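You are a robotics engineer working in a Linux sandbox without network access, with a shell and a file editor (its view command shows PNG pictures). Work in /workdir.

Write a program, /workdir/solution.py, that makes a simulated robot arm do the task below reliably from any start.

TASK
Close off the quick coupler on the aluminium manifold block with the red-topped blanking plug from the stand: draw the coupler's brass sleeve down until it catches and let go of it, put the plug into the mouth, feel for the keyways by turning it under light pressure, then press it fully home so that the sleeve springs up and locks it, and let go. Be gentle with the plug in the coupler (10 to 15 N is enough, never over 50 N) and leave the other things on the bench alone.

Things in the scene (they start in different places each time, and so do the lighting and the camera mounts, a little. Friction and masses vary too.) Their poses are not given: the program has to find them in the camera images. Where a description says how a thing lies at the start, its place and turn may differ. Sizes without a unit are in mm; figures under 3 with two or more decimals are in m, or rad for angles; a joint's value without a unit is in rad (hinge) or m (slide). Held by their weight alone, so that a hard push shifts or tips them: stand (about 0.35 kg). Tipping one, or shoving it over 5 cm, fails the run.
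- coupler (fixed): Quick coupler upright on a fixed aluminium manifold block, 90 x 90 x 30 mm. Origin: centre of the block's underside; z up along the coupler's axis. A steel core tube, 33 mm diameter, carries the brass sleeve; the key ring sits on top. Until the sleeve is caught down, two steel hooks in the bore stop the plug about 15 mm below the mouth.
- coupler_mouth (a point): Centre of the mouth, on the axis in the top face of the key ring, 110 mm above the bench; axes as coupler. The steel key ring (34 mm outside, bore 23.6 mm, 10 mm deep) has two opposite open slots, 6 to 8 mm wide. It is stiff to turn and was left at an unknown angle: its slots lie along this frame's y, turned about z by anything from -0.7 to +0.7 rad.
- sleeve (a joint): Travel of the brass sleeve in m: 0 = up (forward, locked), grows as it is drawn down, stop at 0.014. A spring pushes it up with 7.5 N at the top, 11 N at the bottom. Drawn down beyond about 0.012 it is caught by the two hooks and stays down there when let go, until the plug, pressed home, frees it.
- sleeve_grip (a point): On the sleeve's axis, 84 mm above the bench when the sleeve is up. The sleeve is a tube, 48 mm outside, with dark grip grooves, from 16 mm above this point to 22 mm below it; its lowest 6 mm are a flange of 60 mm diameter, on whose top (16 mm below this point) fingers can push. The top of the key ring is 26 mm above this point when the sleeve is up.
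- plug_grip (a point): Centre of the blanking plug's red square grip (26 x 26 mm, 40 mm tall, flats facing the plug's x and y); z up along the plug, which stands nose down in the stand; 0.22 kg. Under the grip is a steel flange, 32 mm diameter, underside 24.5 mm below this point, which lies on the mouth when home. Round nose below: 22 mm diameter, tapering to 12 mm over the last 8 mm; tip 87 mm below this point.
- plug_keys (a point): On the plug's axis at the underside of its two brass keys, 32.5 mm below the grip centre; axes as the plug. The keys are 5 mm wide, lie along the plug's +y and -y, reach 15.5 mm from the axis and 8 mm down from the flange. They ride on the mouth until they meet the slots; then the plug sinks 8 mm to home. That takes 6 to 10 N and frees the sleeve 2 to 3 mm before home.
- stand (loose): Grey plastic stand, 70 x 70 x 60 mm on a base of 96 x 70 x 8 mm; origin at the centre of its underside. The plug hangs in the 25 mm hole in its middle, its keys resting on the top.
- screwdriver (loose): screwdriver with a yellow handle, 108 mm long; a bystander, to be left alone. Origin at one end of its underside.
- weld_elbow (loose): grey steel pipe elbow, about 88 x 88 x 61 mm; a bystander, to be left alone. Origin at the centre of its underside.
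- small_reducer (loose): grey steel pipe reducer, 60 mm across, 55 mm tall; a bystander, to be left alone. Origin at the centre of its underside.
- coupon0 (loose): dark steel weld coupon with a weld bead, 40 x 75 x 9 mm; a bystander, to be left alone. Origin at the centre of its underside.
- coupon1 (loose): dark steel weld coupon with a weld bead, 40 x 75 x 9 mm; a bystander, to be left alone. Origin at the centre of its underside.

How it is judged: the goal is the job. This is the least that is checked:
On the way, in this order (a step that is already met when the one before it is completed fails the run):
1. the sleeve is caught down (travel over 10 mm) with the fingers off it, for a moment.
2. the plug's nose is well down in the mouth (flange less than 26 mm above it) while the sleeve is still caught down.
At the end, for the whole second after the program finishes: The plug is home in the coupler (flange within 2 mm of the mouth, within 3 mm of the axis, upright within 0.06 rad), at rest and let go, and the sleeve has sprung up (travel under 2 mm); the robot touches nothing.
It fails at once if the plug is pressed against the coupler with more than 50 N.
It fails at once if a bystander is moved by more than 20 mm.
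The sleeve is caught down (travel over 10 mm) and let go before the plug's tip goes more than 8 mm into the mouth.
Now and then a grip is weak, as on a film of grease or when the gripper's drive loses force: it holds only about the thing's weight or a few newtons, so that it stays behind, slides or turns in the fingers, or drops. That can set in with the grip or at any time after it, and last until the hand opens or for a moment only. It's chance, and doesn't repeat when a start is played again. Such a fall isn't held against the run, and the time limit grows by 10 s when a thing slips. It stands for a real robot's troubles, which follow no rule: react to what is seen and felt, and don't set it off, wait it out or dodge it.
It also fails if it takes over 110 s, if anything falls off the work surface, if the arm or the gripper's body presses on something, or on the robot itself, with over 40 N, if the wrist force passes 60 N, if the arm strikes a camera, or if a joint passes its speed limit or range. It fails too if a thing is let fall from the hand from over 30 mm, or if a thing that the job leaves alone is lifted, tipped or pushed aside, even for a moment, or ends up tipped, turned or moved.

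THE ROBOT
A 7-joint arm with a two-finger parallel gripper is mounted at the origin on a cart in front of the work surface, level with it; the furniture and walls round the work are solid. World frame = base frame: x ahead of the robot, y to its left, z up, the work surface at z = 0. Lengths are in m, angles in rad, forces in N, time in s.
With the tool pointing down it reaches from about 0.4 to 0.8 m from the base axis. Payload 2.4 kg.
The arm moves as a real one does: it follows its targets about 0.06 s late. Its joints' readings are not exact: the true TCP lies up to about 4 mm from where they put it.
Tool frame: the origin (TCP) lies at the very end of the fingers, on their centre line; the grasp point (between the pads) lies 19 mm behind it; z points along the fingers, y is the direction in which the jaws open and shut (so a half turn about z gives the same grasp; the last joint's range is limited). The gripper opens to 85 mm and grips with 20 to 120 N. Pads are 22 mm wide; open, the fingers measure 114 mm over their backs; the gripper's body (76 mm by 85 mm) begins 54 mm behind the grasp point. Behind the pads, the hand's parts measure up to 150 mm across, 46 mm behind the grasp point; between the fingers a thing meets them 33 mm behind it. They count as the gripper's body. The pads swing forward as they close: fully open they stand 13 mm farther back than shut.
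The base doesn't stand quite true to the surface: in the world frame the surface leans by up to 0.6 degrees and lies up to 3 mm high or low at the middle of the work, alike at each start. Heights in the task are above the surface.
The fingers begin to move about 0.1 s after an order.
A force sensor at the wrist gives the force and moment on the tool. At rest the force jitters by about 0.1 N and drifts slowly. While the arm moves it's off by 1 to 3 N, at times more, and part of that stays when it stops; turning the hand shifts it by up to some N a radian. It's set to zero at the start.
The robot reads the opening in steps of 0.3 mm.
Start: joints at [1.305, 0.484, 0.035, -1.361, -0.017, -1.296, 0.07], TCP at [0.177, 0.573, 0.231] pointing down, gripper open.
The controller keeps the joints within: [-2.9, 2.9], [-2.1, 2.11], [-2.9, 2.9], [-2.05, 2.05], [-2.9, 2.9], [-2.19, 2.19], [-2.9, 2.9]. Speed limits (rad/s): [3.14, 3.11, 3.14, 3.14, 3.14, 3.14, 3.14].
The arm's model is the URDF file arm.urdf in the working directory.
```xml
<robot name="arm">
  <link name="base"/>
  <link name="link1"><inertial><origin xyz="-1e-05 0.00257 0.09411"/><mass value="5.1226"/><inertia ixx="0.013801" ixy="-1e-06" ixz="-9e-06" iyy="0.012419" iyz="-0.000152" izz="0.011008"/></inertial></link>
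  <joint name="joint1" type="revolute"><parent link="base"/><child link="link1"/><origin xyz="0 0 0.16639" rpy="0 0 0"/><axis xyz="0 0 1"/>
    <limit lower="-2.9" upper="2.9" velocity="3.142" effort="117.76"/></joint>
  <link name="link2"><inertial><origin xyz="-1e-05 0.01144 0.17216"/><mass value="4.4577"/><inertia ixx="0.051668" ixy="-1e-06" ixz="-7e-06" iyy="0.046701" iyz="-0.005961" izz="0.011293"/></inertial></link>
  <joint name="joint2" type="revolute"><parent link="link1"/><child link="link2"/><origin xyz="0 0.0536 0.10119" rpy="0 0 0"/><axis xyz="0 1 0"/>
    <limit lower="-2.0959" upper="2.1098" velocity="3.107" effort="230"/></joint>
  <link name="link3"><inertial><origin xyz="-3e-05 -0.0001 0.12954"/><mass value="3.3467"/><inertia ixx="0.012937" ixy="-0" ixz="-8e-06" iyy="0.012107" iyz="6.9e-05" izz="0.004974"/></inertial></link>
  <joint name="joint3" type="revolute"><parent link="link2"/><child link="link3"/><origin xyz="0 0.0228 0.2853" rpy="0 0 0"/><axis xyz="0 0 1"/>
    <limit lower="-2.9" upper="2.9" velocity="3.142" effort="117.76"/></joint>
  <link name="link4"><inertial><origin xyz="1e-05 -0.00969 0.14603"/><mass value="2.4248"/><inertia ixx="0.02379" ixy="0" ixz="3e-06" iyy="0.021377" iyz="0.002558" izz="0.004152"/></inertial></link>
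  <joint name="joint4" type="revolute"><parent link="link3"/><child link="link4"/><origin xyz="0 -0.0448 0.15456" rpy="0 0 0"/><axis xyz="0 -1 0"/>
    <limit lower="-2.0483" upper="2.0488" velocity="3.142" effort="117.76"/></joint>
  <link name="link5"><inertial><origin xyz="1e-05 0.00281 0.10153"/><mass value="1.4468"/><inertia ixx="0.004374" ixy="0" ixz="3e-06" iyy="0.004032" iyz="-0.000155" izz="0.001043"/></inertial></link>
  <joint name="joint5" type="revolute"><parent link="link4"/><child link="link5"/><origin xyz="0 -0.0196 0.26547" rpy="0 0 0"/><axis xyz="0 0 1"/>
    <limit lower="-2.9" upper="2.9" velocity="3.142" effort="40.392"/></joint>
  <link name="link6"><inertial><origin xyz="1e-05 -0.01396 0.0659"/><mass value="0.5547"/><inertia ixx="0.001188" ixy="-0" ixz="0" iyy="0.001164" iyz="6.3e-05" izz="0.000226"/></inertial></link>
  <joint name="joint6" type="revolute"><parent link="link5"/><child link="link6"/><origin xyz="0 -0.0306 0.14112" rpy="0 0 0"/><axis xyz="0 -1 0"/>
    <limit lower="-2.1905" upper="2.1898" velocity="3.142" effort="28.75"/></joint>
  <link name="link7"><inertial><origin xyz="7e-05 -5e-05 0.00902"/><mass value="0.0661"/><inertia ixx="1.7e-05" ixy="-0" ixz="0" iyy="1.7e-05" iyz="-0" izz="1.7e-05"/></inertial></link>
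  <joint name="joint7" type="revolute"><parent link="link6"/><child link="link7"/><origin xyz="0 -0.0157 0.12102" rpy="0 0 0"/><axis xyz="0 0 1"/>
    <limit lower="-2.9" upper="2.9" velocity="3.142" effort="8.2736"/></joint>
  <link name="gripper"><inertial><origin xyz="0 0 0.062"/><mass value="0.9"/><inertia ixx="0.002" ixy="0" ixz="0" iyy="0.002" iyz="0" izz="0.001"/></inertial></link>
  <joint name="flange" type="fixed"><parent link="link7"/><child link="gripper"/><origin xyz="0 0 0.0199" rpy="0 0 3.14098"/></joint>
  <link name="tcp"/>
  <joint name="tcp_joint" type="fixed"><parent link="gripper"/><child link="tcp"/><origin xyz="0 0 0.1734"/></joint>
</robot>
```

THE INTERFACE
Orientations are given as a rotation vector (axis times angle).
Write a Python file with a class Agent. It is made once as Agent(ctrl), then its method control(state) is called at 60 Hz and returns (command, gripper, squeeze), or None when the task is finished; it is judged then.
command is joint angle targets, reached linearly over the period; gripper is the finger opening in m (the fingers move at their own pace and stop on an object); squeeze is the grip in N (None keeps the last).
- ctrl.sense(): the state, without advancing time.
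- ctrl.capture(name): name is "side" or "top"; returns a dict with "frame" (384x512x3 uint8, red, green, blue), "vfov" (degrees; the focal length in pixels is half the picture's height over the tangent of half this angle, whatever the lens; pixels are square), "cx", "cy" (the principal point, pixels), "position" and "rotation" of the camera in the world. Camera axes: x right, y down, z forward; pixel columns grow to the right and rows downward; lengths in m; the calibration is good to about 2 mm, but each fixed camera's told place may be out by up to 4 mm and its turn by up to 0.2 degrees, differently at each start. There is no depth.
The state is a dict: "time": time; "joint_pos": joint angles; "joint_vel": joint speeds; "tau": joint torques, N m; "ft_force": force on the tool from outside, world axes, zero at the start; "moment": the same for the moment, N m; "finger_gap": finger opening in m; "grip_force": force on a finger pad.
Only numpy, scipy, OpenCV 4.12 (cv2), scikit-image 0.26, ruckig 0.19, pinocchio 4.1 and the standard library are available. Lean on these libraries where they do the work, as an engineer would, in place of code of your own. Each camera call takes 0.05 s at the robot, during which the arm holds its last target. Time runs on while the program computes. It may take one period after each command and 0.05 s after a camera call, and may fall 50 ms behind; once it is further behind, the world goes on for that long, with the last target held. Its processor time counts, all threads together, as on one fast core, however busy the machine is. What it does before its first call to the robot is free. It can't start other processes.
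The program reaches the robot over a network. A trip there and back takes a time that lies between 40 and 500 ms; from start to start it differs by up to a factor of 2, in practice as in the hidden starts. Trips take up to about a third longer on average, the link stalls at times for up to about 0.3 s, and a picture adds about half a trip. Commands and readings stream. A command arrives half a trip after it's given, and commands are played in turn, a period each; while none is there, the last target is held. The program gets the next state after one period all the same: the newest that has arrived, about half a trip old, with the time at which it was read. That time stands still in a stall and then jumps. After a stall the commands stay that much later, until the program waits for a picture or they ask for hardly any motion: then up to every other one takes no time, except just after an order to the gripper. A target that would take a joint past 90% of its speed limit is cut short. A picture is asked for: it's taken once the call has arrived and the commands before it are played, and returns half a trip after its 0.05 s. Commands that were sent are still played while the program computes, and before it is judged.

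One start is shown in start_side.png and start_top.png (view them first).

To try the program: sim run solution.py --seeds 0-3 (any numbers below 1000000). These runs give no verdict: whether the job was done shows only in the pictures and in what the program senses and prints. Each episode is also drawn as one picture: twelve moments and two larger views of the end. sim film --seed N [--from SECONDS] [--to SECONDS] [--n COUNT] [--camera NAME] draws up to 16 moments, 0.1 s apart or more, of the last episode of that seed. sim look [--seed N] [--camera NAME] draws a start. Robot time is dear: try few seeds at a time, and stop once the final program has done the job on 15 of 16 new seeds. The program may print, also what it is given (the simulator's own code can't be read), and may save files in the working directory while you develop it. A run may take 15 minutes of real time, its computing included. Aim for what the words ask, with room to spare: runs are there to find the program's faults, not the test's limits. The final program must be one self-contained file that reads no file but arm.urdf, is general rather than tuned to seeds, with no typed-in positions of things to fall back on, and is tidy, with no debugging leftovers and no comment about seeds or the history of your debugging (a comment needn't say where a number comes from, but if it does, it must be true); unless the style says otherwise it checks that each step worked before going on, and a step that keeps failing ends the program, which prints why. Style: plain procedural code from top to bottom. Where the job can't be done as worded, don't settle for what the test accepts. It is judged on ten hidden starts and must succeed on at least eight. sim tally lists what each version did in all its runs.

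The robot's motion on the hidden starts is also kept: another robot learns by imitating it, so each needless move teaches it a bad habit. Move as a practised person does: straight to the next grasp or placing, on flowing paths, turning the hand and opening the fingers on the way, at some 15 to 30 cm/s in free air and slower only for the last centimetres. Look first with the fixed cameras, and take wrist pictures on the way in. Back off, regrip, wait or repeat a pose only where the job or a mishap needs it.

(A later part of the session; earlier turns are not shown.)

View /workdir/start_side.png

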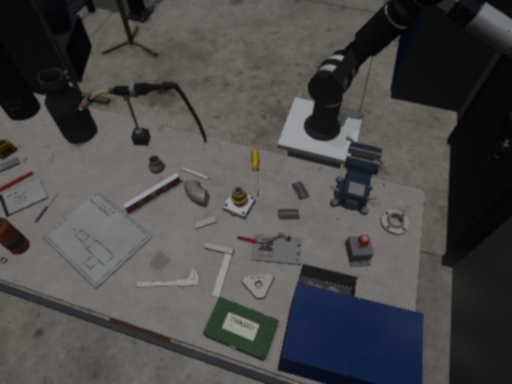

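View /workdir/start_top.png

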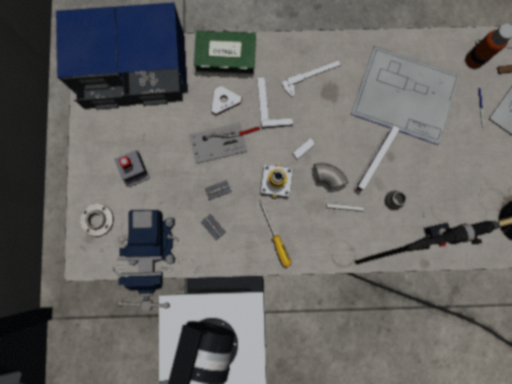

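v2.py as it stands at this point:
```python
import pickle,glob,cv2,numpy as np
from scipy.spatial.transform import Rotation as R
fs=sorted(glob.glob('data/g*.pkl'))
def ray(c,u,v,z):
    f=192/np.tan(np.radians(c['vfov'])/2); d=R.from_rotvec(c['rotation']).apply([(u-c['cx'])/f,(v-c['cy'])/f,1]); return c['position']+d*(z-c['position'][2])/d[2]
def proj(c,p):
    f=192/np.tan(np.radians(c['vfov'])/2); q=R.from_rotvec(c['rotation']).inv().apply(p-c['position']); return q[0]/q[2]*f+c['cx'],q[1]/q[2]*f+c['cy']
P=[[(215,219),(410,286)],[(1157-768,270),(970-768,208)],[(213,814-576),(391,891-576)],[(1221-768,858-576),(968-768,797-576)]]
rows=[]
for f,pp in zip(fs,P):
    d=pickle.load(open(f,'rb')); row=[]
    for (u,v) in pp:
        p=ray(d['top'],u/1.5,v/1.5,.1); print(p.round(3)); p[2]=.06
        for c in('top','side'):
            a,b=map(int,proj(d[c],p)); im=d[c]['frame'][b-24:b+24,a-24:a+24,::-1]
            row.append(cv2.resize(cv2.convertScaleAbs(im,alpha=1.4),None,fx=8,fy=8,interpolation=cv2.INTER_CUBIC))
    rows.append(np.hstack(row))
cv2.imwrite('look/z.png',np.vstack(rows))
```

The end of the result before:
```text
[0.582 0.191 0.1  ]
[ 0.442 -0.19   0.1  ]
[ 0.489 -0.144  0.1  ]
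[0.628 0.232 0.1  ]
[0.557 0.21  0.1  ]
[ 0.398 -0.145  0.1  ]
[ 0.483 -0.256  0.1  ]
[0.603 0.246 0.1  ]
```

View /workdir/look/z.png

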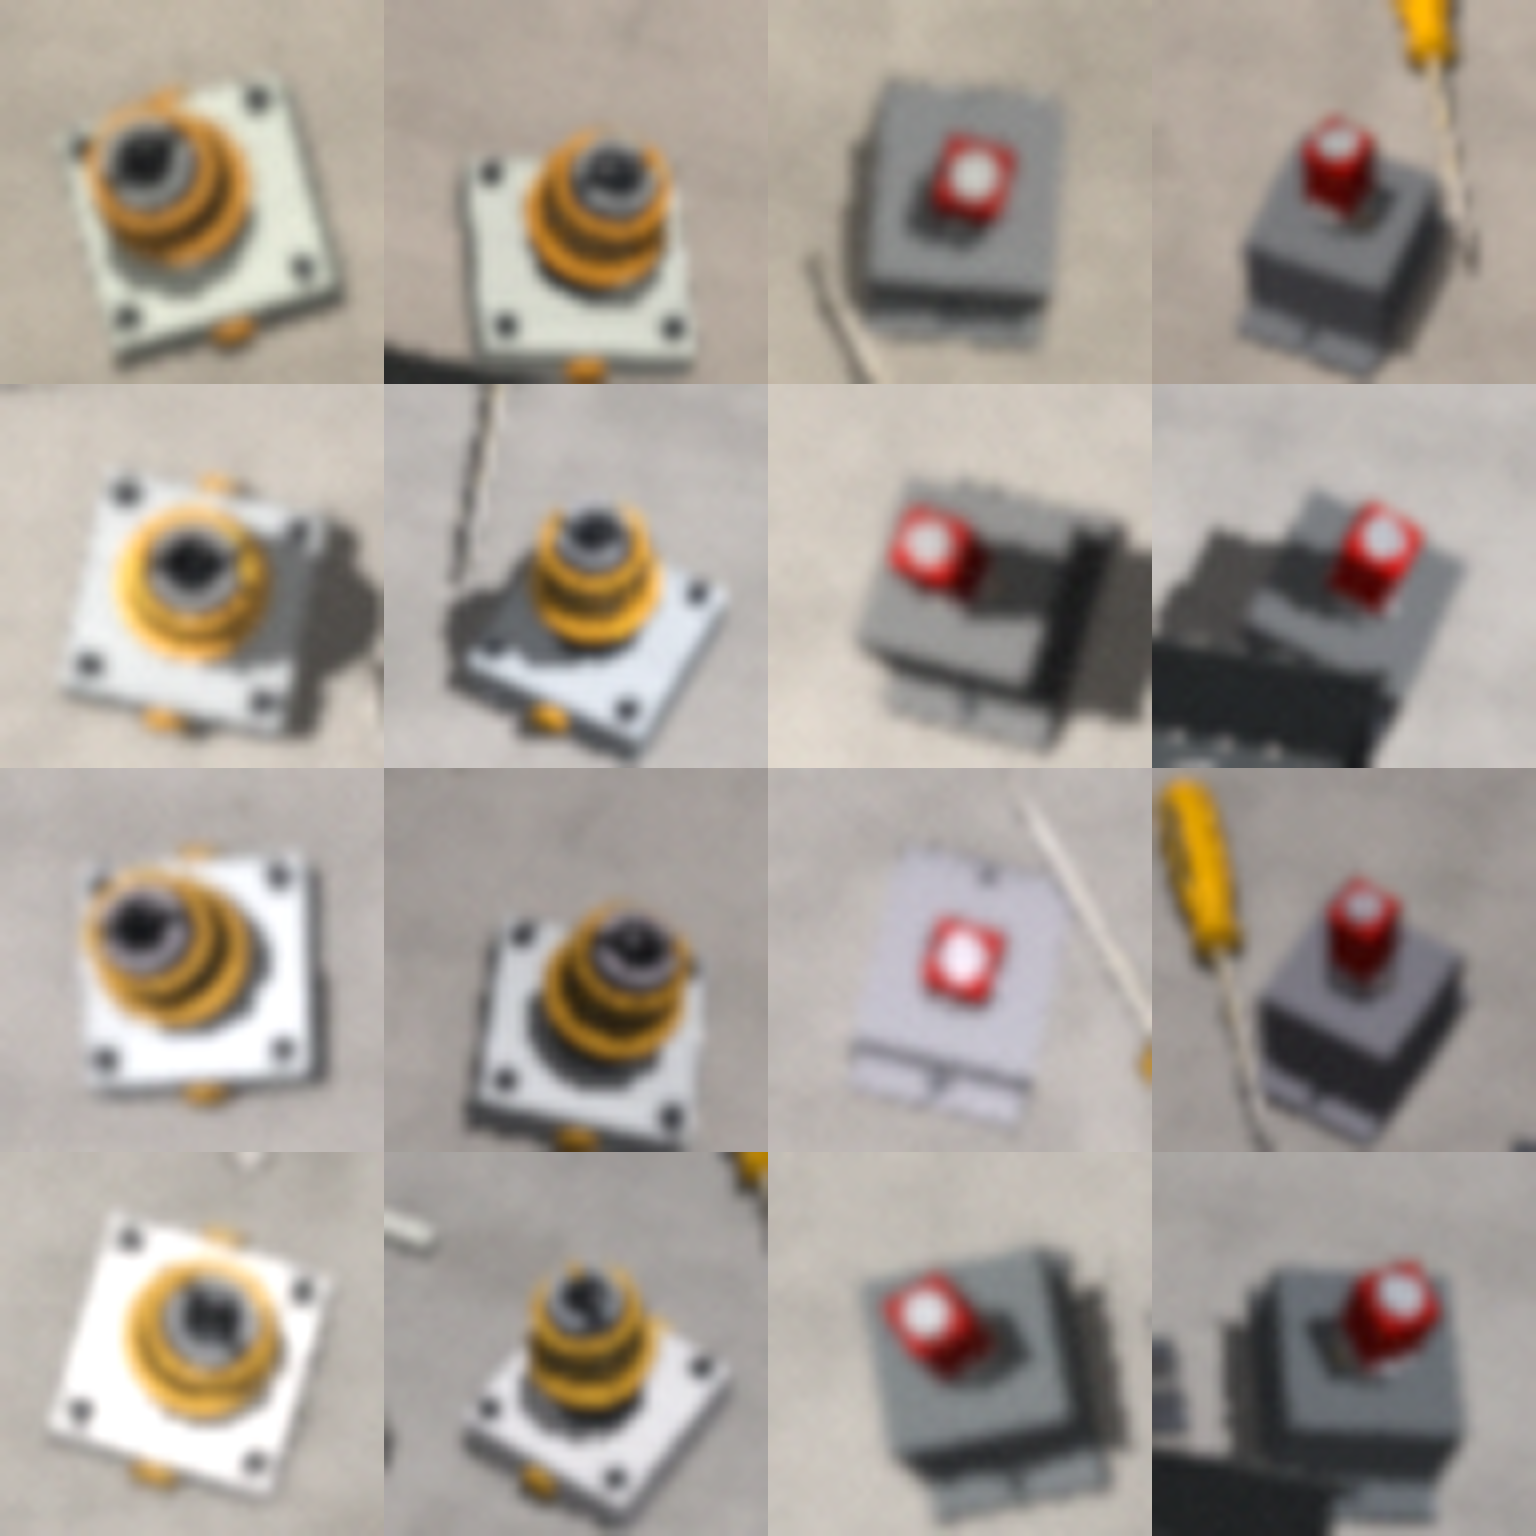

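```bash
cd /workdir; cat > v3.py <<'E'
exec(open('v2.py').read().split('rows=[]')[0])
def rect(c,p,z,half=.06,res=.0005):
    g=np.arange(-half,half+1e-9,res); X,Y=np.meshgrid(p[0]-g,p[1]-g,indexing='ij')
    f=192/np.tan(np.radians(c['vfov'])/2); q=(np.stack([X,Y,0*X+z],-1)-c['position'])@R.from_rotvec(c['rotation']).as_matrix()
    return cv2.remap(c['frame'],(q[...,0]/q[...,2]*f+c['cx']).astype('f4'),(q[...,1]/q[...,2]*f+c['cy']).astype('f4'),cv2.INTER_CUBIC)[:,:,::-1]
rows=[]
for f,pp in zip(fs,P):
    d=pickle.load(open(f,'rb')); row=[]
    for k,z in((0,.11),(0,.03),(1,.1125)):
        u,v=pp[k];p=ray(d['top'],u/1.5,v/1.5,.1)
        for c in('top','side'):
            im=cv2.convertScaleAbs(rect(d[c],p,z),alpha=1.4); 
            for i in range(0,241,20): im[i,::20]=(0,255,0)
            row.append(im)
    rows.append(np.hstack(row))
cv2.imwrite('look/z.png',np.vstack(rows))
E
python3 v3.py; for s in 10 11 12 13 14 15 16 17 18 19 20 21; do sim look --seed $s --camera top; done >/dev/null; ls pics; python3 -c "
import cv2,numpy as np
ims=[cv2.imread(f'pics/look_{i}.png')[40:300,20:400] for i in range(4,16)]
cv2.imwrite('look/lay.png',np.vstack([np.hstack(ims[i:i+4]) for i in (0,4,8)]))"
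```

View /workdir/look/z.png

View /workdir/look/lay.png

```text
look_1.png
look_10.png
look_11.png
look_12.png
look_13.png
look_14.png
look_15.png
look_16.png
look_2.png
look_3.png
look_5.png
look_6.png
look_7.png
look_8.png
look_9.png
[ WARN:0@0.008] global loadsave.cpp:275 findDecoder imread_('pics/look_4.png'): can't open/read file: check file path/integrity
Traceback (most recent call last):
  File "<string>", line 3, in <module>
    ims=[cv2.imread(f'pics/look_{i}.png')[40:300,20:400] for i in range(4,16)]
         ~~~~~~~~~~~~~~~~~~~~~~~~~~~~~~~~^^^^^^^^^^^^^^^
TypeError: 'NoneType' object is not subscriptable
```

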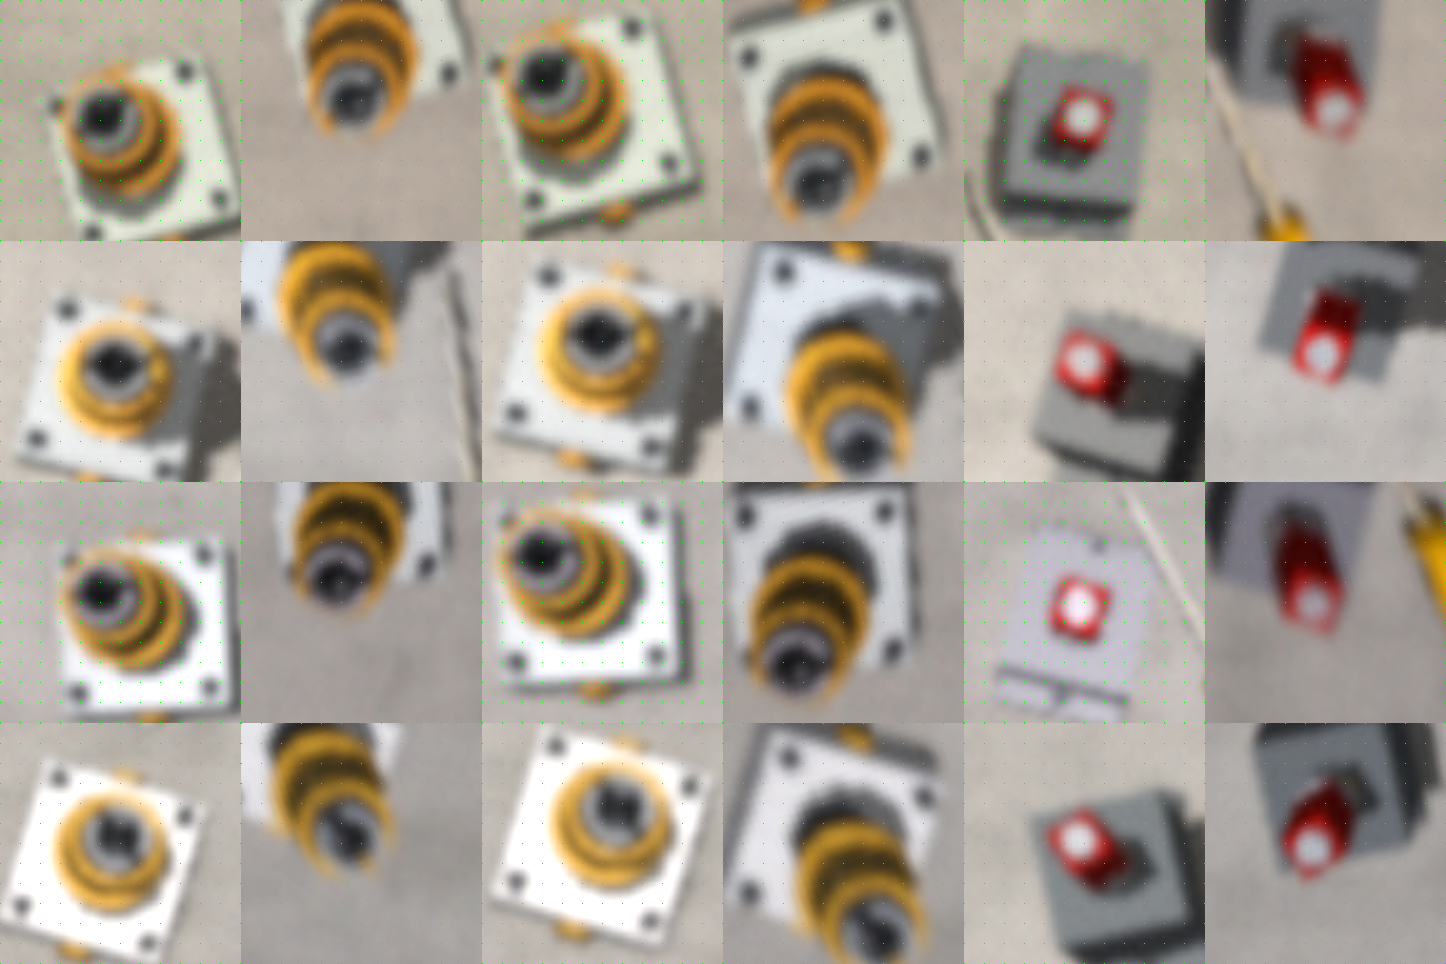

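```text
The path /workdir/look/lay.png does not exist. Please provide a valid path.
```

```bash
cd /workdir; python3 -c "
import cv2,numpy as np
ims=[cv2.imread(f'pics/look_{i}.png')[40:300,20:400] for i in range(5,17)]
cv2.imwrite('look/lay.png',np.vstack([np.hstack(ims[i:i+4]) for i in (0,4,8)]))
out=[]
for im in ims:
    f=im.astype(float); r=(f[...,2]-np.maximum(f[...,0],f[...,1])); 
    r=cv2.GaussianBlur(r,(0,0),3); r[:,170:215]*=(np.arange(260)[:,None]>110); r[180:]=0
    v,u=np.unravel_index(r.argmax(),r.shape)
    out.append(cv2.resize(cv2.convertScaleAbs(im[v-22:v+26,u-22:u+26],alpha=1.4),(384,384),interpolation=cv2.INTER_CUBIC))
cv2.imwrite('look/z.png',np.vstack([np.hstack(out[i:i+4]) for i in (0,4,8)]))
"
```

View /workdir/look/lay.png

View /workdir/look/z.png

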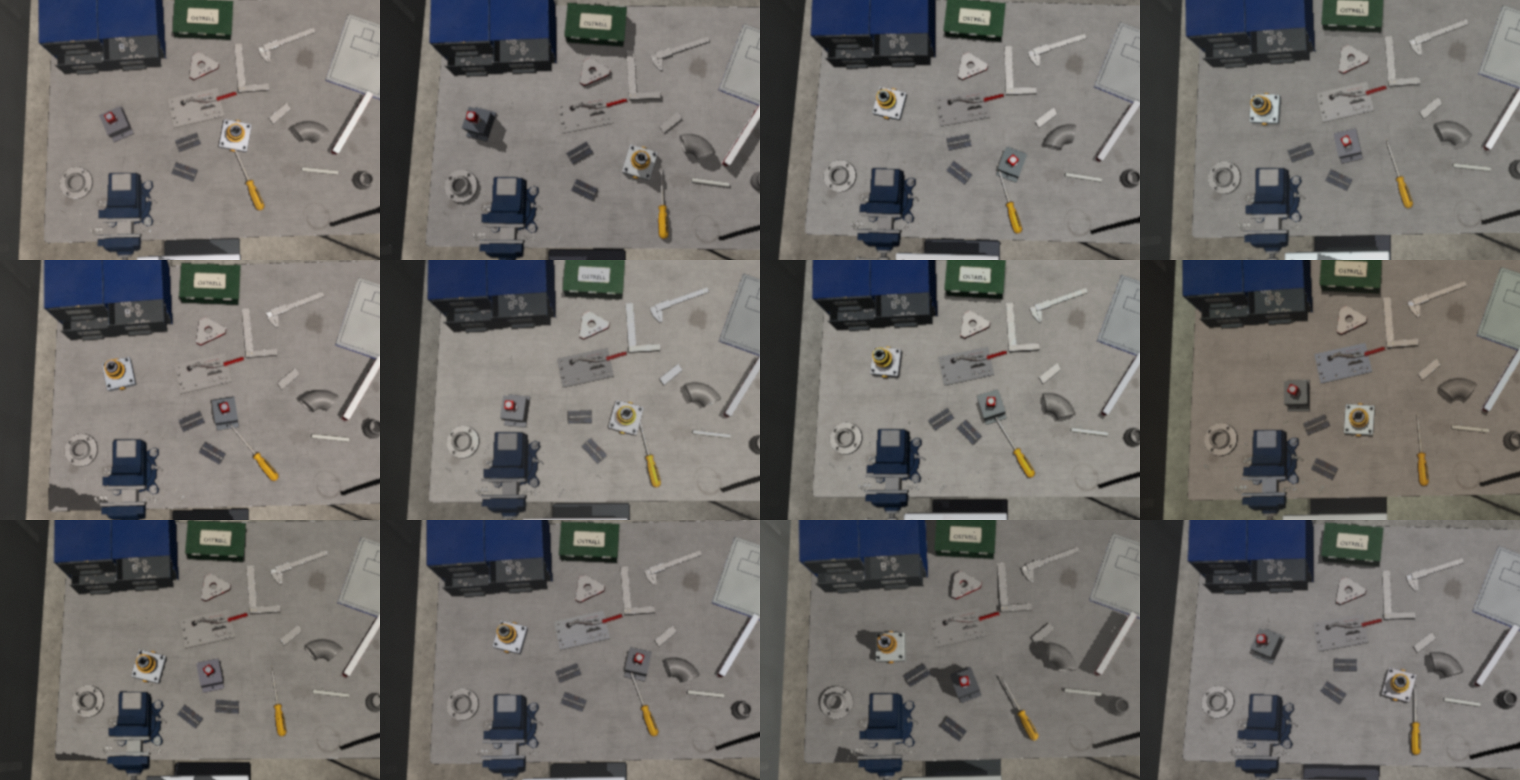

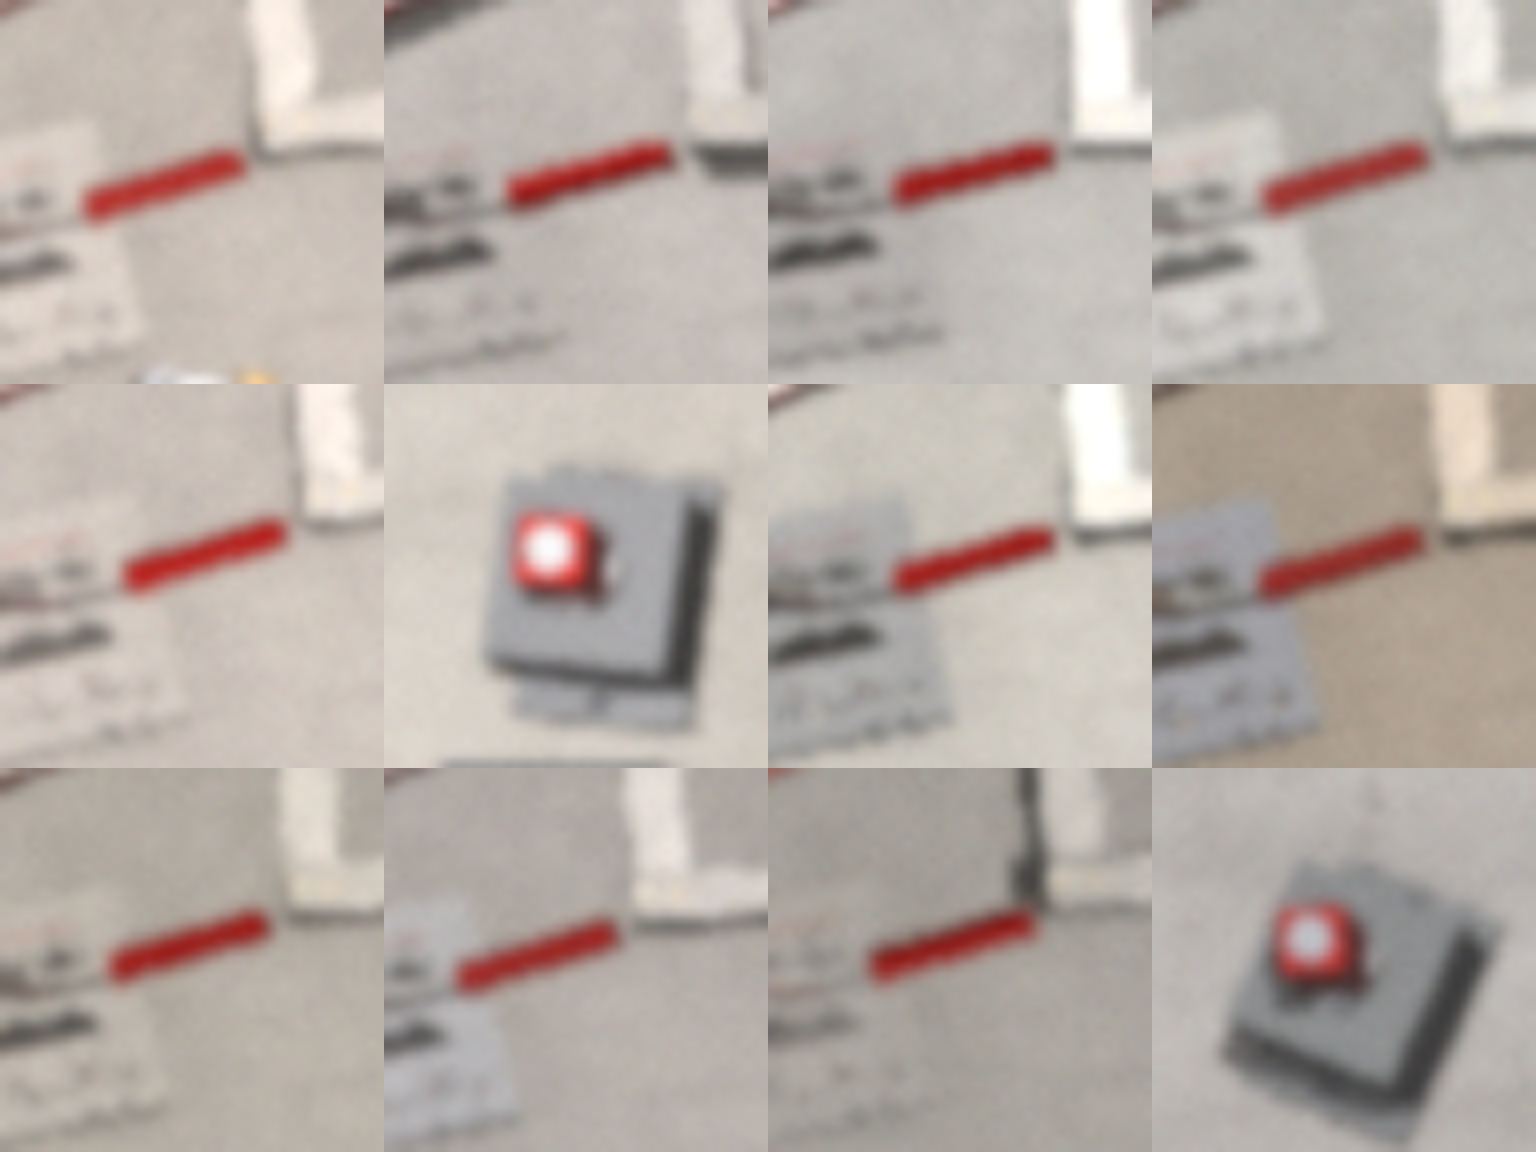

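```bash
cd /workdir; cat > vis.py <<'E'
import cv2
import numpy as np
from scipy.optimize import least_squares
from scipy.spatial.transform import Rotation

MOUTH_Z = 0.110
PLUG_TOP_Z = 0.1125

def project(shot, points):
    """Pixel coordinates (column, row) of world points."""
    focal = shot["frame"].shape[0] / 2 / np.tan(np.radians(shot["vfov"]) / 2)
    local = (points - shot["position"]) @ Rotation.from_rotvec(shot["rotation"]).as_matrix()
    return focal * local[..., :2] / local[..., 2:] + [shot["cx"], shot["cy"]]

def colour_maps(shot):
    rgb = shot["frame"].astype(np.float32)
    rgb *= 128 / np.median(rgb[120:300, 120:400], axis=(0, 1))
    r, g, b = cv2.split(rgb)
    level = r + 40
    return np.clip((r - g - 2*np.abs(g - b)) / level, 0, 1), np.clip((g - b) / level, 0, 1)

CELL = 0.002
GRID = np.stack(np.meshgrid(np.arange(0.28, 0.86, CELL), np.arange(-0.56, 0.56, CELL), indexing="ij"), -1)

def plan_view(shot, image, z):
    pixels = project(shot, np.dstack([GRID, np.full(GRID.shape[:2], z)])).astype(np.float32)
    return cv2.remap(image, pixels, None, cv2.INTER_LINEAR)

def find_ring(shots, colour, z, radius):
    span = np.arange(-15, 16) * CELL
    ring = (np.abs(np.hypot(*np.meshgrid(span, span)) - radius) < CELL).astype(np.float32)
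    scores = []
    for shot in shots:
        view = plan_view(shot, colour_maps(shot)[colour], z)
        scores.append(cv2.filter2D(view, -1, ring / ring.sum()) - cv2.blur(view, (3, 3)))
    agreed = np.min([cv2.dilate(s, np.ones((11, 11))) for s in scores], axis=0)
    found=[]
    for s in scores:
        found.append(GRID[np.unravel_index(np.argmax(s * (agreed > 0.8*agreed.max())), s.shape)])
    a=agreed.copy(); i,j=np.unravel_index(a.argmax(),a.shape); a[max(i-25,0):i+25,max(j-25,0):j+25]=0
    return found, agreed.max(), a.max()

def prism(outline, z0, z1=None):
    return np.vstack([np.c_[outline, np.full(len(outline), z)] for z in (z0, z1) if z is not None])
def circle(r, x=0, y=0, n=20):
    a = np.arange(n) * 2 * np.pi / n
    return np.c_[x + r*np.cos(a), y + r*np.sin(a)]
def square(h, w=None):
    return np.array([[1, 1], [-1, 1], [-1, -1], [1, -1]]) * [h, w or h]
B=0.035
COUPLER = [(1, prism(square(.045), 0, .03)), (2, prism(square(.045), .03))]
COUPLER += [(3, prism(circle(.0045, x, y, 8), .031)) for x, y in square(B)]
COUPLER += [(4, prism(circle(.0165), .03, .062)), (5, prism(circle(.03), .062, .068)), (6, prism(circle(.03), .068)),
   (7, prism(circle(.024), .068, .094)), (5, prism(circle(.024), .094, .1)), (6, prism(circle(.024), .1)),
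   (8, prism(circle(.017), .1, .11)), (9, prism(circle(.017), .11)), (10, prism(circle(.0118), .11))]
PLUG = [(1, prism(circle(.016), .068, .0725)), (2, prism(square(.013), .0725, .1125)), (3, prism(square(.013), .1125)), (4, prism(circle(.009), .1125))]

def coverage(shot, model, pose, pixels, blur=0.85):
    x, y, yaw = pose
    turn = Rotation.from_rotvec([0, 0, yaw]).as_matrix()
    cover = np.zeros((max(k for k, _ in model) + 1, len(pixels)), np.float32)
    cover[0] = 1
    for paint, points in model:
        flat = project(shot, points @ turn.T + [x, y, 0])
        hull = flat[cv2.convexHull(flat.astype(np.float32), returnPoints=False)[:, 0]]
        edge = np.roll(hull, -1, 0) - hull
        normal = edge[:, ::-1] * [1, -1] / np.linalg.norm(edge, axis=1)[:, None]
        outside = (normal @ pixels.T - np.sum(normal * hull, 1)[:, None]).max(0)
        alpha = 0.5 - 0.5 * np.tanh(0.85*outside / blur)
        cover *= 1 - alpha
        cover[paint] += alpha
    return cover

def fit(shot, model, xy, yaws, channels, margin, dbg=None):
    corners = np.vstack([project(shot, np.vstack([p for _, p in model]) @ Rotation.from_rotvec([0, 0, a]).as_matrix().T + [*xy, 0]) for a in (0,.4,.8,1.2)])
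    mask = np.zeros(shot["frame"].shape[:2], np.uint8)
    cv2.fillConvexPoly(mask, cv2.convexHull(np.round(corners).astype(np.int32)), 1)
    rows, cols = np.nonzero(cv2.dilate(mask, np.ones((2*margin+1,)*2)))
    pixels = np.c_[cols, rows].astype(float)
    seen = shot["frame"][rows, cols] @ np.array(channels, float).T
    def misfit(p):
        cover = coverage(shot, model, p, pixels).T.astype(float)
        paints = np.linalg.solve(cover.T @ cover + 1e-3 * np.eye(cover.shape[1]), cover.T @ seen)
        return (cover @ paints - seen).ravel()
    def jac(p):
        base=misfit(p)
        return np.stack([(misfit(p+d)-base)/d.sum() for d in np.diag([2e-4,2e-4,.01])],1)
    start = min(([*xy, a] for a in yaws), key=lambda p: np.sum(misfit(p) ** 2))
    res = least_squares(misfit, start, jac, x_scale=[.001, .001, .05], loss="soft_l1", f_scale=8, ftol=1e-3, max_nfev=10)
    if dbg is not None:
        cover = coverage(shot, model, res.x, pixels).T; col=np.linalg.lstsq(cover,shot['frame'][rows,cols].astype(float),rcond=1e-3)[0]
        im=shot['frame'].copy(); im[rows,cols]=np.clip(cover@col,0,255); u,v=pixels.mean(0).astype(int); h=int(np.ptp(cols)*.6)
        for a in (shot['frame'],im): dbg.append(cv2.resize(cv2.convertScaleAbs(a[v-h:v+h,u-h:u+h,::-1],alpha=1.4),(190,190),interpolation=cv2.INTER_CUBIC))
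    return res.x, np.sqrt(np.mean(res.fun**2))/np.sqrt(np.mean(seen.var(0)))

if __name__=='__main__':
    import pickle,glob,time
    np.set_printoptions(precision=4,suppress=True,linewidth=200)
    rows=[]
    for f in sorted(glob.glob('data/g*.pkl')):
        d=pickle.load(open(f,'rb')); shots=[d['top'],d['side']]; dbg=[]; t=time.process_time()
        Y=np.arange(-4,4)*np.pi/16
        for name,col,z,r,model,ch,m in(('cpl',1,.104,.022,COUPLER,[[.33,.33,.33],[1,0,-1]],1),('plug',0,.1125,.012,PLUG,[[1,-.5,-.5],[0,.15,.15]],2)):
            xy,s,s2=find_ring(shots,col,z,r)
            out=[fit(sh,model,p,Y,ch,m,dbg) for sh,p in zip(shots,xy)]
            print(name,round(s,2),round(s2,2),xy[0],out[0][0],round(out[0][1],2),round(out[1][1],2),'side-top',(out[1][0]-out[0][0])*[1e3,1e3,1])
        print(time.process_time()-t); rows.append(np.hstack(dbg))
    cv2.imwrite('look/z.png',np.vstack(rows[-8:]))
E
OMP_NUM_THREADS=1 OPENBLAS_NUM_THREADS=1 python3 vis.py
```

View /workdir/look/z.png

```text
cpl 0.21 0.19 [0.582 0.198] [0.5837 0.1992 0.2719] 0.47 0.63 side-top [ 7.8896 -4.2125 -0.0164]
plug 0.26 0.15 [ 0.442 -0.19 ] [ 0.4435 -0.1896 -0.2771] 0.27 0.45 side-top [ 2.2514 -5.8827  0.2173]
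0.260812011
cpl 0.22 0.18 [ 0.484 -0.142] [ 0.487  -0.1423 -0.2395] 0.74 0.6 side-top [7.8461 3.4902 0.0077]
plug 0.33 0.15 [0.628 0.232] [ 0.6281  0.2314 -0.3692] 0.4 0.42 side-top [4.1833 2.1961 0.0484]
0.21358854500000002
cpl 0.21 0.17 [0.56  0.216] [0.5626 0.2181 0.0502] 0.38 0.46 side-top [ 6.6754  3.2653 -0.005 ]
plug 0.25 0.15 [ 0.396 -0.142] [ 0.3956 -0.1421 -0.3283] 0.26 0.37 side-top [2.3268 3.4249 0.1615]
0.25623769899999993
cpl 0.22 0.18 [ 0.484 -0.254] [ 0.4856 -0.2552 -0.2851] 0.38 0.43 side-top [-0.9026  4.3167  0.001 ]
plug 0.3 0.15 [0.602 0.246] [0.6041 0.2481 0.655 ] 0.35 0.43 side-top [-3.464   3.3992  0.0334]
0.2693608030000001
```

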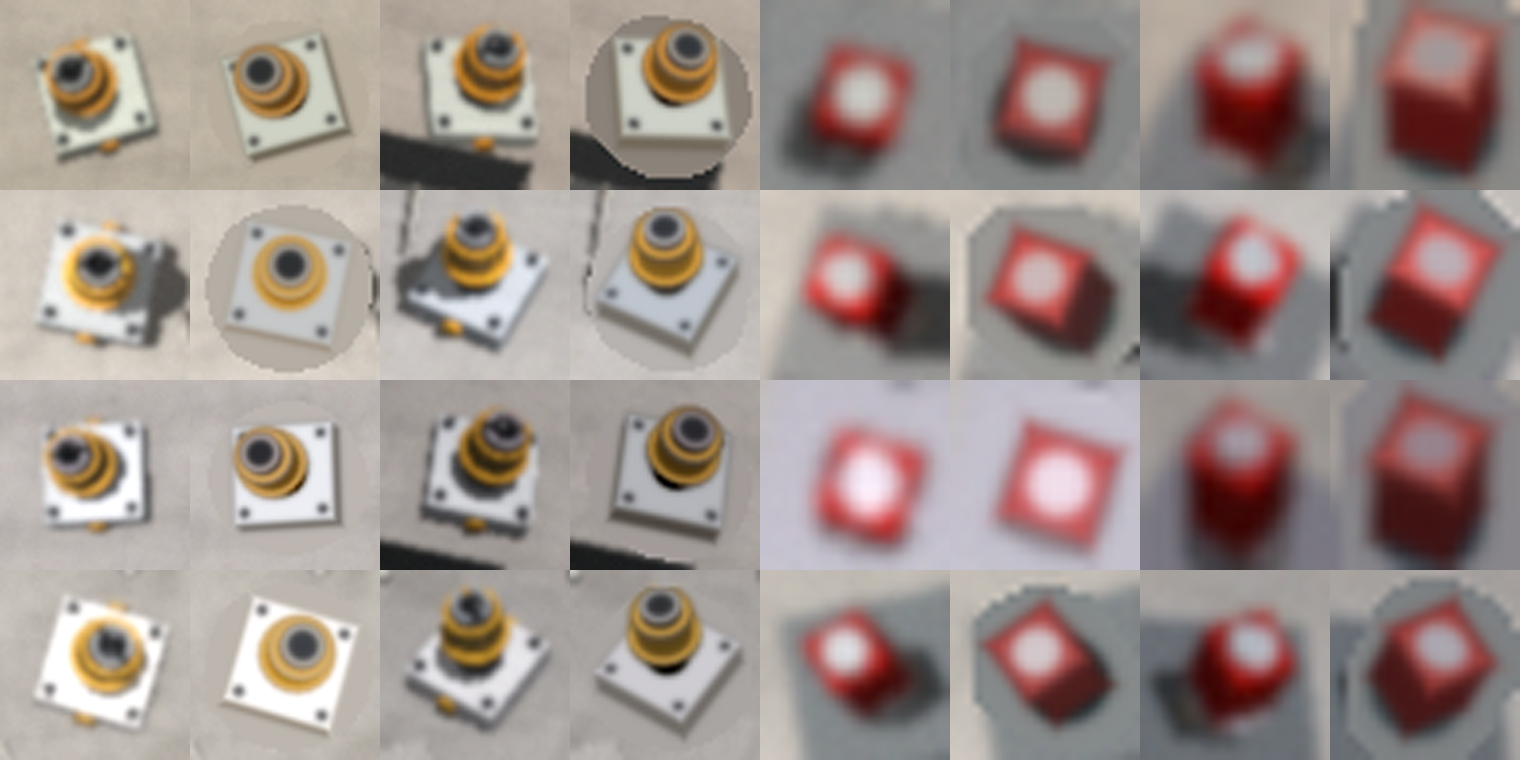

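```bash
cd /workdir; cat > shape.py <<'E'
from vis import *
import pickle,glob
np.set_printoptions(precision=2,suppress=True,linewidth=200)
def plug(s):
    H,h,rd,blur,dz=s[:5]; H/=1e3;h/=1e3;rd/=1e3;dz/=1e3
    return [(1, prism(circle(.016), H+.008, H+.0125)), (2, prism(square(h), H+.0125, H+.0525+dz)), (3, prism(square(h), H+.0525+dz)), (4, prism(circle(rd), H+.0525+dz))]
def stand(s):
    H=s[0]/1e3; sq=square(.035)
    return [(1,prism(square(.048,.035),0,.008)),(2,prism(square(.048,.035),.008))]+[(3+i,prism(sq[[i,(i+1)%4]],.008,H)) for i in range(4)]+[(7,prism(sq,H))]
def cpl(s):
    B,zb,blur,g0,g1,rr=s; B/=1e3;zb/=1e3;g0/=1e3;g1/=1e3
    return [(1, prism(square(.045), 0, .03)), (2, prism(square(.045), .03))]+[(3, prism(circle(.0045, x, y, 8), zb)) for x, y in square(B)]+[(4, prism(circle(rr/1e3), .03, .062)), (5, prism(circle(.03), .062, .068)), (6, prism(circle(.03), .068)),
   (5, prism(circle(.024), .068, .1)),(7, prism(circle(.024), g0, g1)), (5, prism(circle(.024), g1, .1)), (6, prism(circle(.024), .1)),
   (8, prism(circle(.017), .1, .11)), (9, prism(circle(.017), .11)), (10, prism(circle(.0118), .11))]
for name,col,z,r,M,mk,s0,bi,ch,m in(('cpl',1,.104,.022,COUPLER,cpl,[35,31,.85,72,94,17],2,[[.33,.33,.33],[1,0,-1]],1),('plug',0,.1125,.012,PLUG,plug,[60,13,9,.85,0],3,[[1,-.5,-.5],[0,.15,.15]],2),('stand',0,.1125,.012,PLUG,stand,[62,1],1,[[.33,.33,.33],[1,0,-1]],2)):
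  for f,sy in zip(sorted(glob.glob('data/g*.pkl')),(-.1,-.3,-.2,.2)):
    d=pickle.load(open(f,'rb')); shots=[d['top'],d['side']]
    xy,_,_=find_ring(shots,col,z,r)
    for sh,p in zip(shots,xy):
        p0=fit(sh,M,p,np.arange(-4,4)*np.pi/16,ch,m)[0]
        if name=='stand':p0[2]=sy
        px=np.mgrid[:512,:384].reshape(2,-1).T.astype(float); px=px[np.linalg.norm(px-project(sh,np.r_[p0[:2],.06]),axis=1)<32]
        px=px[coverage(sh,mk(s0),p0,px,2)[0]<.93]
        seen=sh['frame'][px[:,1].astype(int),px[:,0].astype(int)]@np.array(ch).T
        def mis(v):
            c=coverage(sh,mk(v[3:]),v[:3]/[1e3,1e3,20],px,v[3+bi]).T.astype(float)
            return np.r_[(c@np.linalg.solve(c.T@c+1e-3*np.eye(c.shape[1]),c.T@seen)-seen).ravel(),(v[3:]-s0)*.5]
        def jac(v):
            b=mis(v);return np.stack([(mis(v+e)-b)/.05 for e in np.eye(len(v))*.05],1)
        r_=least_squares(mis,np.r_[p0*[1e3,1e3,20],s0],jac,loss='soft_l1',f_scale=6,max_nfev=30)
        print(name,r_.x[:3]/[1,1,20],r_.x[3:],r_.fun.std().round(1))
E
OMP_NUM_THREADS=1 OPENBLAS_NUM_THREADS=1 python3 shape.py
```

```text
cpl [583.78 199.47   0.27] [ 35.22  33.41   1.08  70.81 100.    25.16] 11.4
cpl [591.49 194.98   0.26] [35.09 34.78  0.79 63.31 74.9  20.39] 15.5
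cpl [ 486.18 -142.32   -0.24] [34.46 39.66  1.12 77.85 93.73 40.1 ] 22.0
cpl [ 494.69 -138.9    -0.24] [34.83 36.12  0.73 63.2  75.4  18.15] 18.4
cpl [563.12 218.52   0.05] [ 35.12  32.65   1.24  68.72 110.41  24.29] 9.3
cpl [567.92 221.71   0.05] [35.18 32.64  0.78 72.4  98.49 28.38] 8.8
cpl [ 485.2  -255.02   -0.29] [34.95 40.1   1.29 77.16 92.28 26.03] 10.3
cpl [ 483.71 -251.79   -0.29] [35.26 33.71  0.86 60.43 74.08 23.31] 10.3
plug [ 442.59 -189.08   -0.29] [61.1  10.48  9.75  1.1   8.92] 3.0
plug [ 609.06 -134.83   -0.29] [314.13   7.02   3.62   1.59  -9.36] 7.3
plug [622.31 225.98  -0.36] [78.45  9.7   9.41  1.21  2.58] 6.4
plug [714.7  209.59  -0.42] [231.68   8.87   7.5    1.02  -7.07] 8.0
plug [ 397.91 -142.44   -0.31] [52.86  9.7   9.83  1.01 -7.75] 2.4
plug [ 437.03 -128.25   -0.38] [117.66   9.33   8.32   1.09  -1.58] 4.0
plug [602.24 246.36   0.58] [69.73  9.91  9.41  1.19 -2.31] 4.9
plug [658.81 233.09   0.58] [179.     9.     8.29   1.06  -5.99] 5.7
stand [ 444.34 -184.31   -0.12] [49.15  1.75] 11.4
stand [ 448.4  -191.79   -0.14] [59.99  1.15] 12.9
stand [623.43 222.34  -0.35] [92.32  1.17] 18.4
stand [658.21 213.55  -0.16] [129.65   2.55] 16.3
stand [ 393.85 -142.9    -0.25] [125.02   0.83] 11.5
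stand [ 399.32 -140.15   -0.25] [62.07  0.69] 12.3
stand [604.98 243.     0.24] [64.54  1.57] 14.8
stand [618.2  245.4    0.19] [100.08   1.15] 16.1
```

```bash
cd /workdir; mkdir -p logs; python3 - <<'E'
v=open('vis.py').read().split("if __name__")[0]
open('exp1.py','w').write(v+'''
import pinocchio as pin, pickle, os
from types import SimpleNamespace
DT=1/60
MODEL=pin.buildModelFromUrdf("arm.urdf"); DATA=MODEL.createData(); TCP=MODEL.getFrameId("tcp")
LIM=np.array([2.9,2.1,2.9,2.05,2.9,2.19,2.9])-.01
def fk(q):
    pin.framesForwardKinematics(MODEL,DATA,q); T=DATA.oMf[TCP]
    return np.r_[T.translation,np.arctan2(-T.rotation[1,0],-T.rotation[0,0])]
def ik(pose,q):
    goal=Rotation.from_rotvec([0,0,pose[3]]).as_matrix()@np.diag([-1,1,-1])
    for _ in range(3):
        J=pin.computeFrameJacobian(MODEL,DATA,q,TCP,pin.LOCAL_WORLD_ALIGNED); pin.framesForwardKinematics(MODEL,DATA,q);T=DATA.oMf[TCP]
        e=np.r_[pose[:3]-T.translation,pin.log3(goal@T.rotation.T)]
        free=[0,1,3,4,5,6]; dq=np.zeros(7); dq[free]=np.linalg.solve(J[:,free],e)
        q=np.clip(q+dq,-LIM,LIM)
    return q
def tick(a):
    a.q=ik(a.pose,a.q)
    a.st=yield a.q,a.gap,a.squeeze
    s=a.st; a.log.append(np.r_[s['time'],a.pose,fk(s['joint_pos']),s['ft_force'],s['moment'],a.gap,s['finger_gap'],s['grip_force']])
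def go(a,goal,T,gap=None):
    p0=a.pose.copy(); g0=a.gap
    for s in np.linspace(0,1,int(T*60)+1)[1:]:
        w=s**3*(10-15*s+6*s*s); a.pose=p0+w*(np.array(goal)-p0)
        if gap is not None:a.gap=g0+s*(gap-g0)
        yield from tick(a)
def wait(a,T): yield from go(a,a.pose,T)
def probe(a,v,F,dmax):
    yield from wait(a,.6); f0=a.st['ft_force'][2]; z0=a.pose[2]
    while a.st['ft_force'][2]-f0<F and z0-a.pose[2]<dmax:
        a.pose[2]-=v*DT; yield from tick(a)
    yield from wait(a,.6); print('probe',a.st['time'],fk(a.st['joint_pos']),a.pose,a.st['ft_force'][2]-f0)
def job(ctrl,a):
    shots=[ctrl.capture('top'),ctrl.capture('side')]; a.shots=shots
    Y=np.arange(-4,4)*np.pi/16; res=[]
    for name,col,z,r,model,ch,m in(('cpl',1,.104,.022,COUPLER,[[.33,.33,.33],[1,0,-1]],1),('plug',0,.1125,.012,PLUG,[[1,-.5,-.5],[0,.15,.15]],2)):
        xy,s,s2=find_ring(shots,col,z,r)
        out=[fit(sh,model,p,Y,ch,m)[0] for sh,p in zip(shots,xy)]; print(name,out); res.append(np.mean(out,0))
    c,p=res; print(a.pose)
    yield from go(a,[c[0],c[1],.2,0],3,0)
    yield from go(a,[c[0],c[1]+.008,.125,0],1)
    yield from probe(a,.004,5,.03)
    yield from go(a,[c[0],c[1],.125,0],1)
    yield from go(a,a.pose,.6,.075)
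    yield from wait(a,.4)
    yield from go(a,[c[0],c[1],.075,0],1)
    yield from wait(a,.6); a.squeeze=20; f0=a.st['ft_force'].copy()
    while np.linalg.norm(a.st['ft_force']-f0)<5 and a.gap>.044:
        a.gap-=.01*DT; yield from tick(a)
    yield from wait(a,.8)
    g=a.st['finger_gap']; sg=np.sign((a.st['ft_force']-f0)[1]); print('gap',g,a.st['ft_force']-f0)
    yield from go(a,a.pose+[0,sg*(g-.048)/2,0,0],.6)
    yield from wait(a,.6)
    yield from go(a,a.pose,.5,.04)
    yield from wait(a,.6)
    yield from probe(a,.005,15,.025)
    yield from go(a,a.pose,.5,.07)
    yield from wait(a,.6)
    yield from go(a,[c[0],c[1],.17,0],1)
    yield from go(a,[p[0],p[1],.17,p[2]],2,0)
    yield from go(a,[p[0],p[1],.135,p[2]],1)
    yield from probe(a,.004,5,.04)
    yield from go(a,[p[0],p[1],.15,p[2]],1)
class Agent:
    def __init__(s,ctrl):
        np.set_printoptions(precision=4,suppress=True)
        st=ctrl.sense(); s.a=SimpleNamespace(q=st['joint_pos'].copy(),pose=fk(st['joint_pos']),gap=.085,squeeze=20,st=st,log=[]); s.g=job(ctrl,s.a); s.first=True
    def control(s,st):
        try:
            r=s.g.send(None if s.first else st); s.first=False; return r
        except StopIteration:
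            pickle.dump((np.array(s.a.log),s.a.shots),open('/workdir/logs/exp1.pkl','wb'))
''')
E
python3 -c "
from exp1 import *
q=np.array([1.305, 0.484, 0.035, -1.361, -0.017, -1.296, 0.07]);print(fk(q))
for r in (.5,.45,.42,.41,.40,.39):
  for i in range(30):q=ik(fk(q)+np.clip(np.array([r,0,.06,0])-fk(q),[-.05]*3+[-.2],[.05]*3+[.2]),q)
  print(r,q.round(3),fk(q).round(4))
"
```

```text
[ 0.17716682  0.57337888  0.23157002 -1.87039836]
0.5 [ 0.041  0.48   0.035 -1.859 -0.022 -0.803 -2.89 ] [ 0.5     0.      0.06   -0.1632]
0.45 [ 0.047  0.395  0.035 -2.    -0.02  -0.747 -2.89 ] [ 0.45    0.      0.06   -0.1568]
0.42 [ 0.049  0.343  0.035 -2.04  -0.013 -0.719 -2.89 ] [ 0.4446  0.0019  0.0719 -0.1594]
0.41 [ 0.049  0.324  0.035 -2.04  -0.009 -0.712 -2.89 ] [ 0.4502  0.0031  0.0805 -0.163 ]
0.4 [ 0.049  0.31   0.035 -2.04  -0.006 -0.708 -2.89 ] [ 0.4536  0.0039  0.0864 -0.1655]
0.39 [ 0.049  0.31   0.035 -2.04  -0.006 -0.708 -2.89 ] [ 0.4536  0.0039  0.0864 -0.1655]
```

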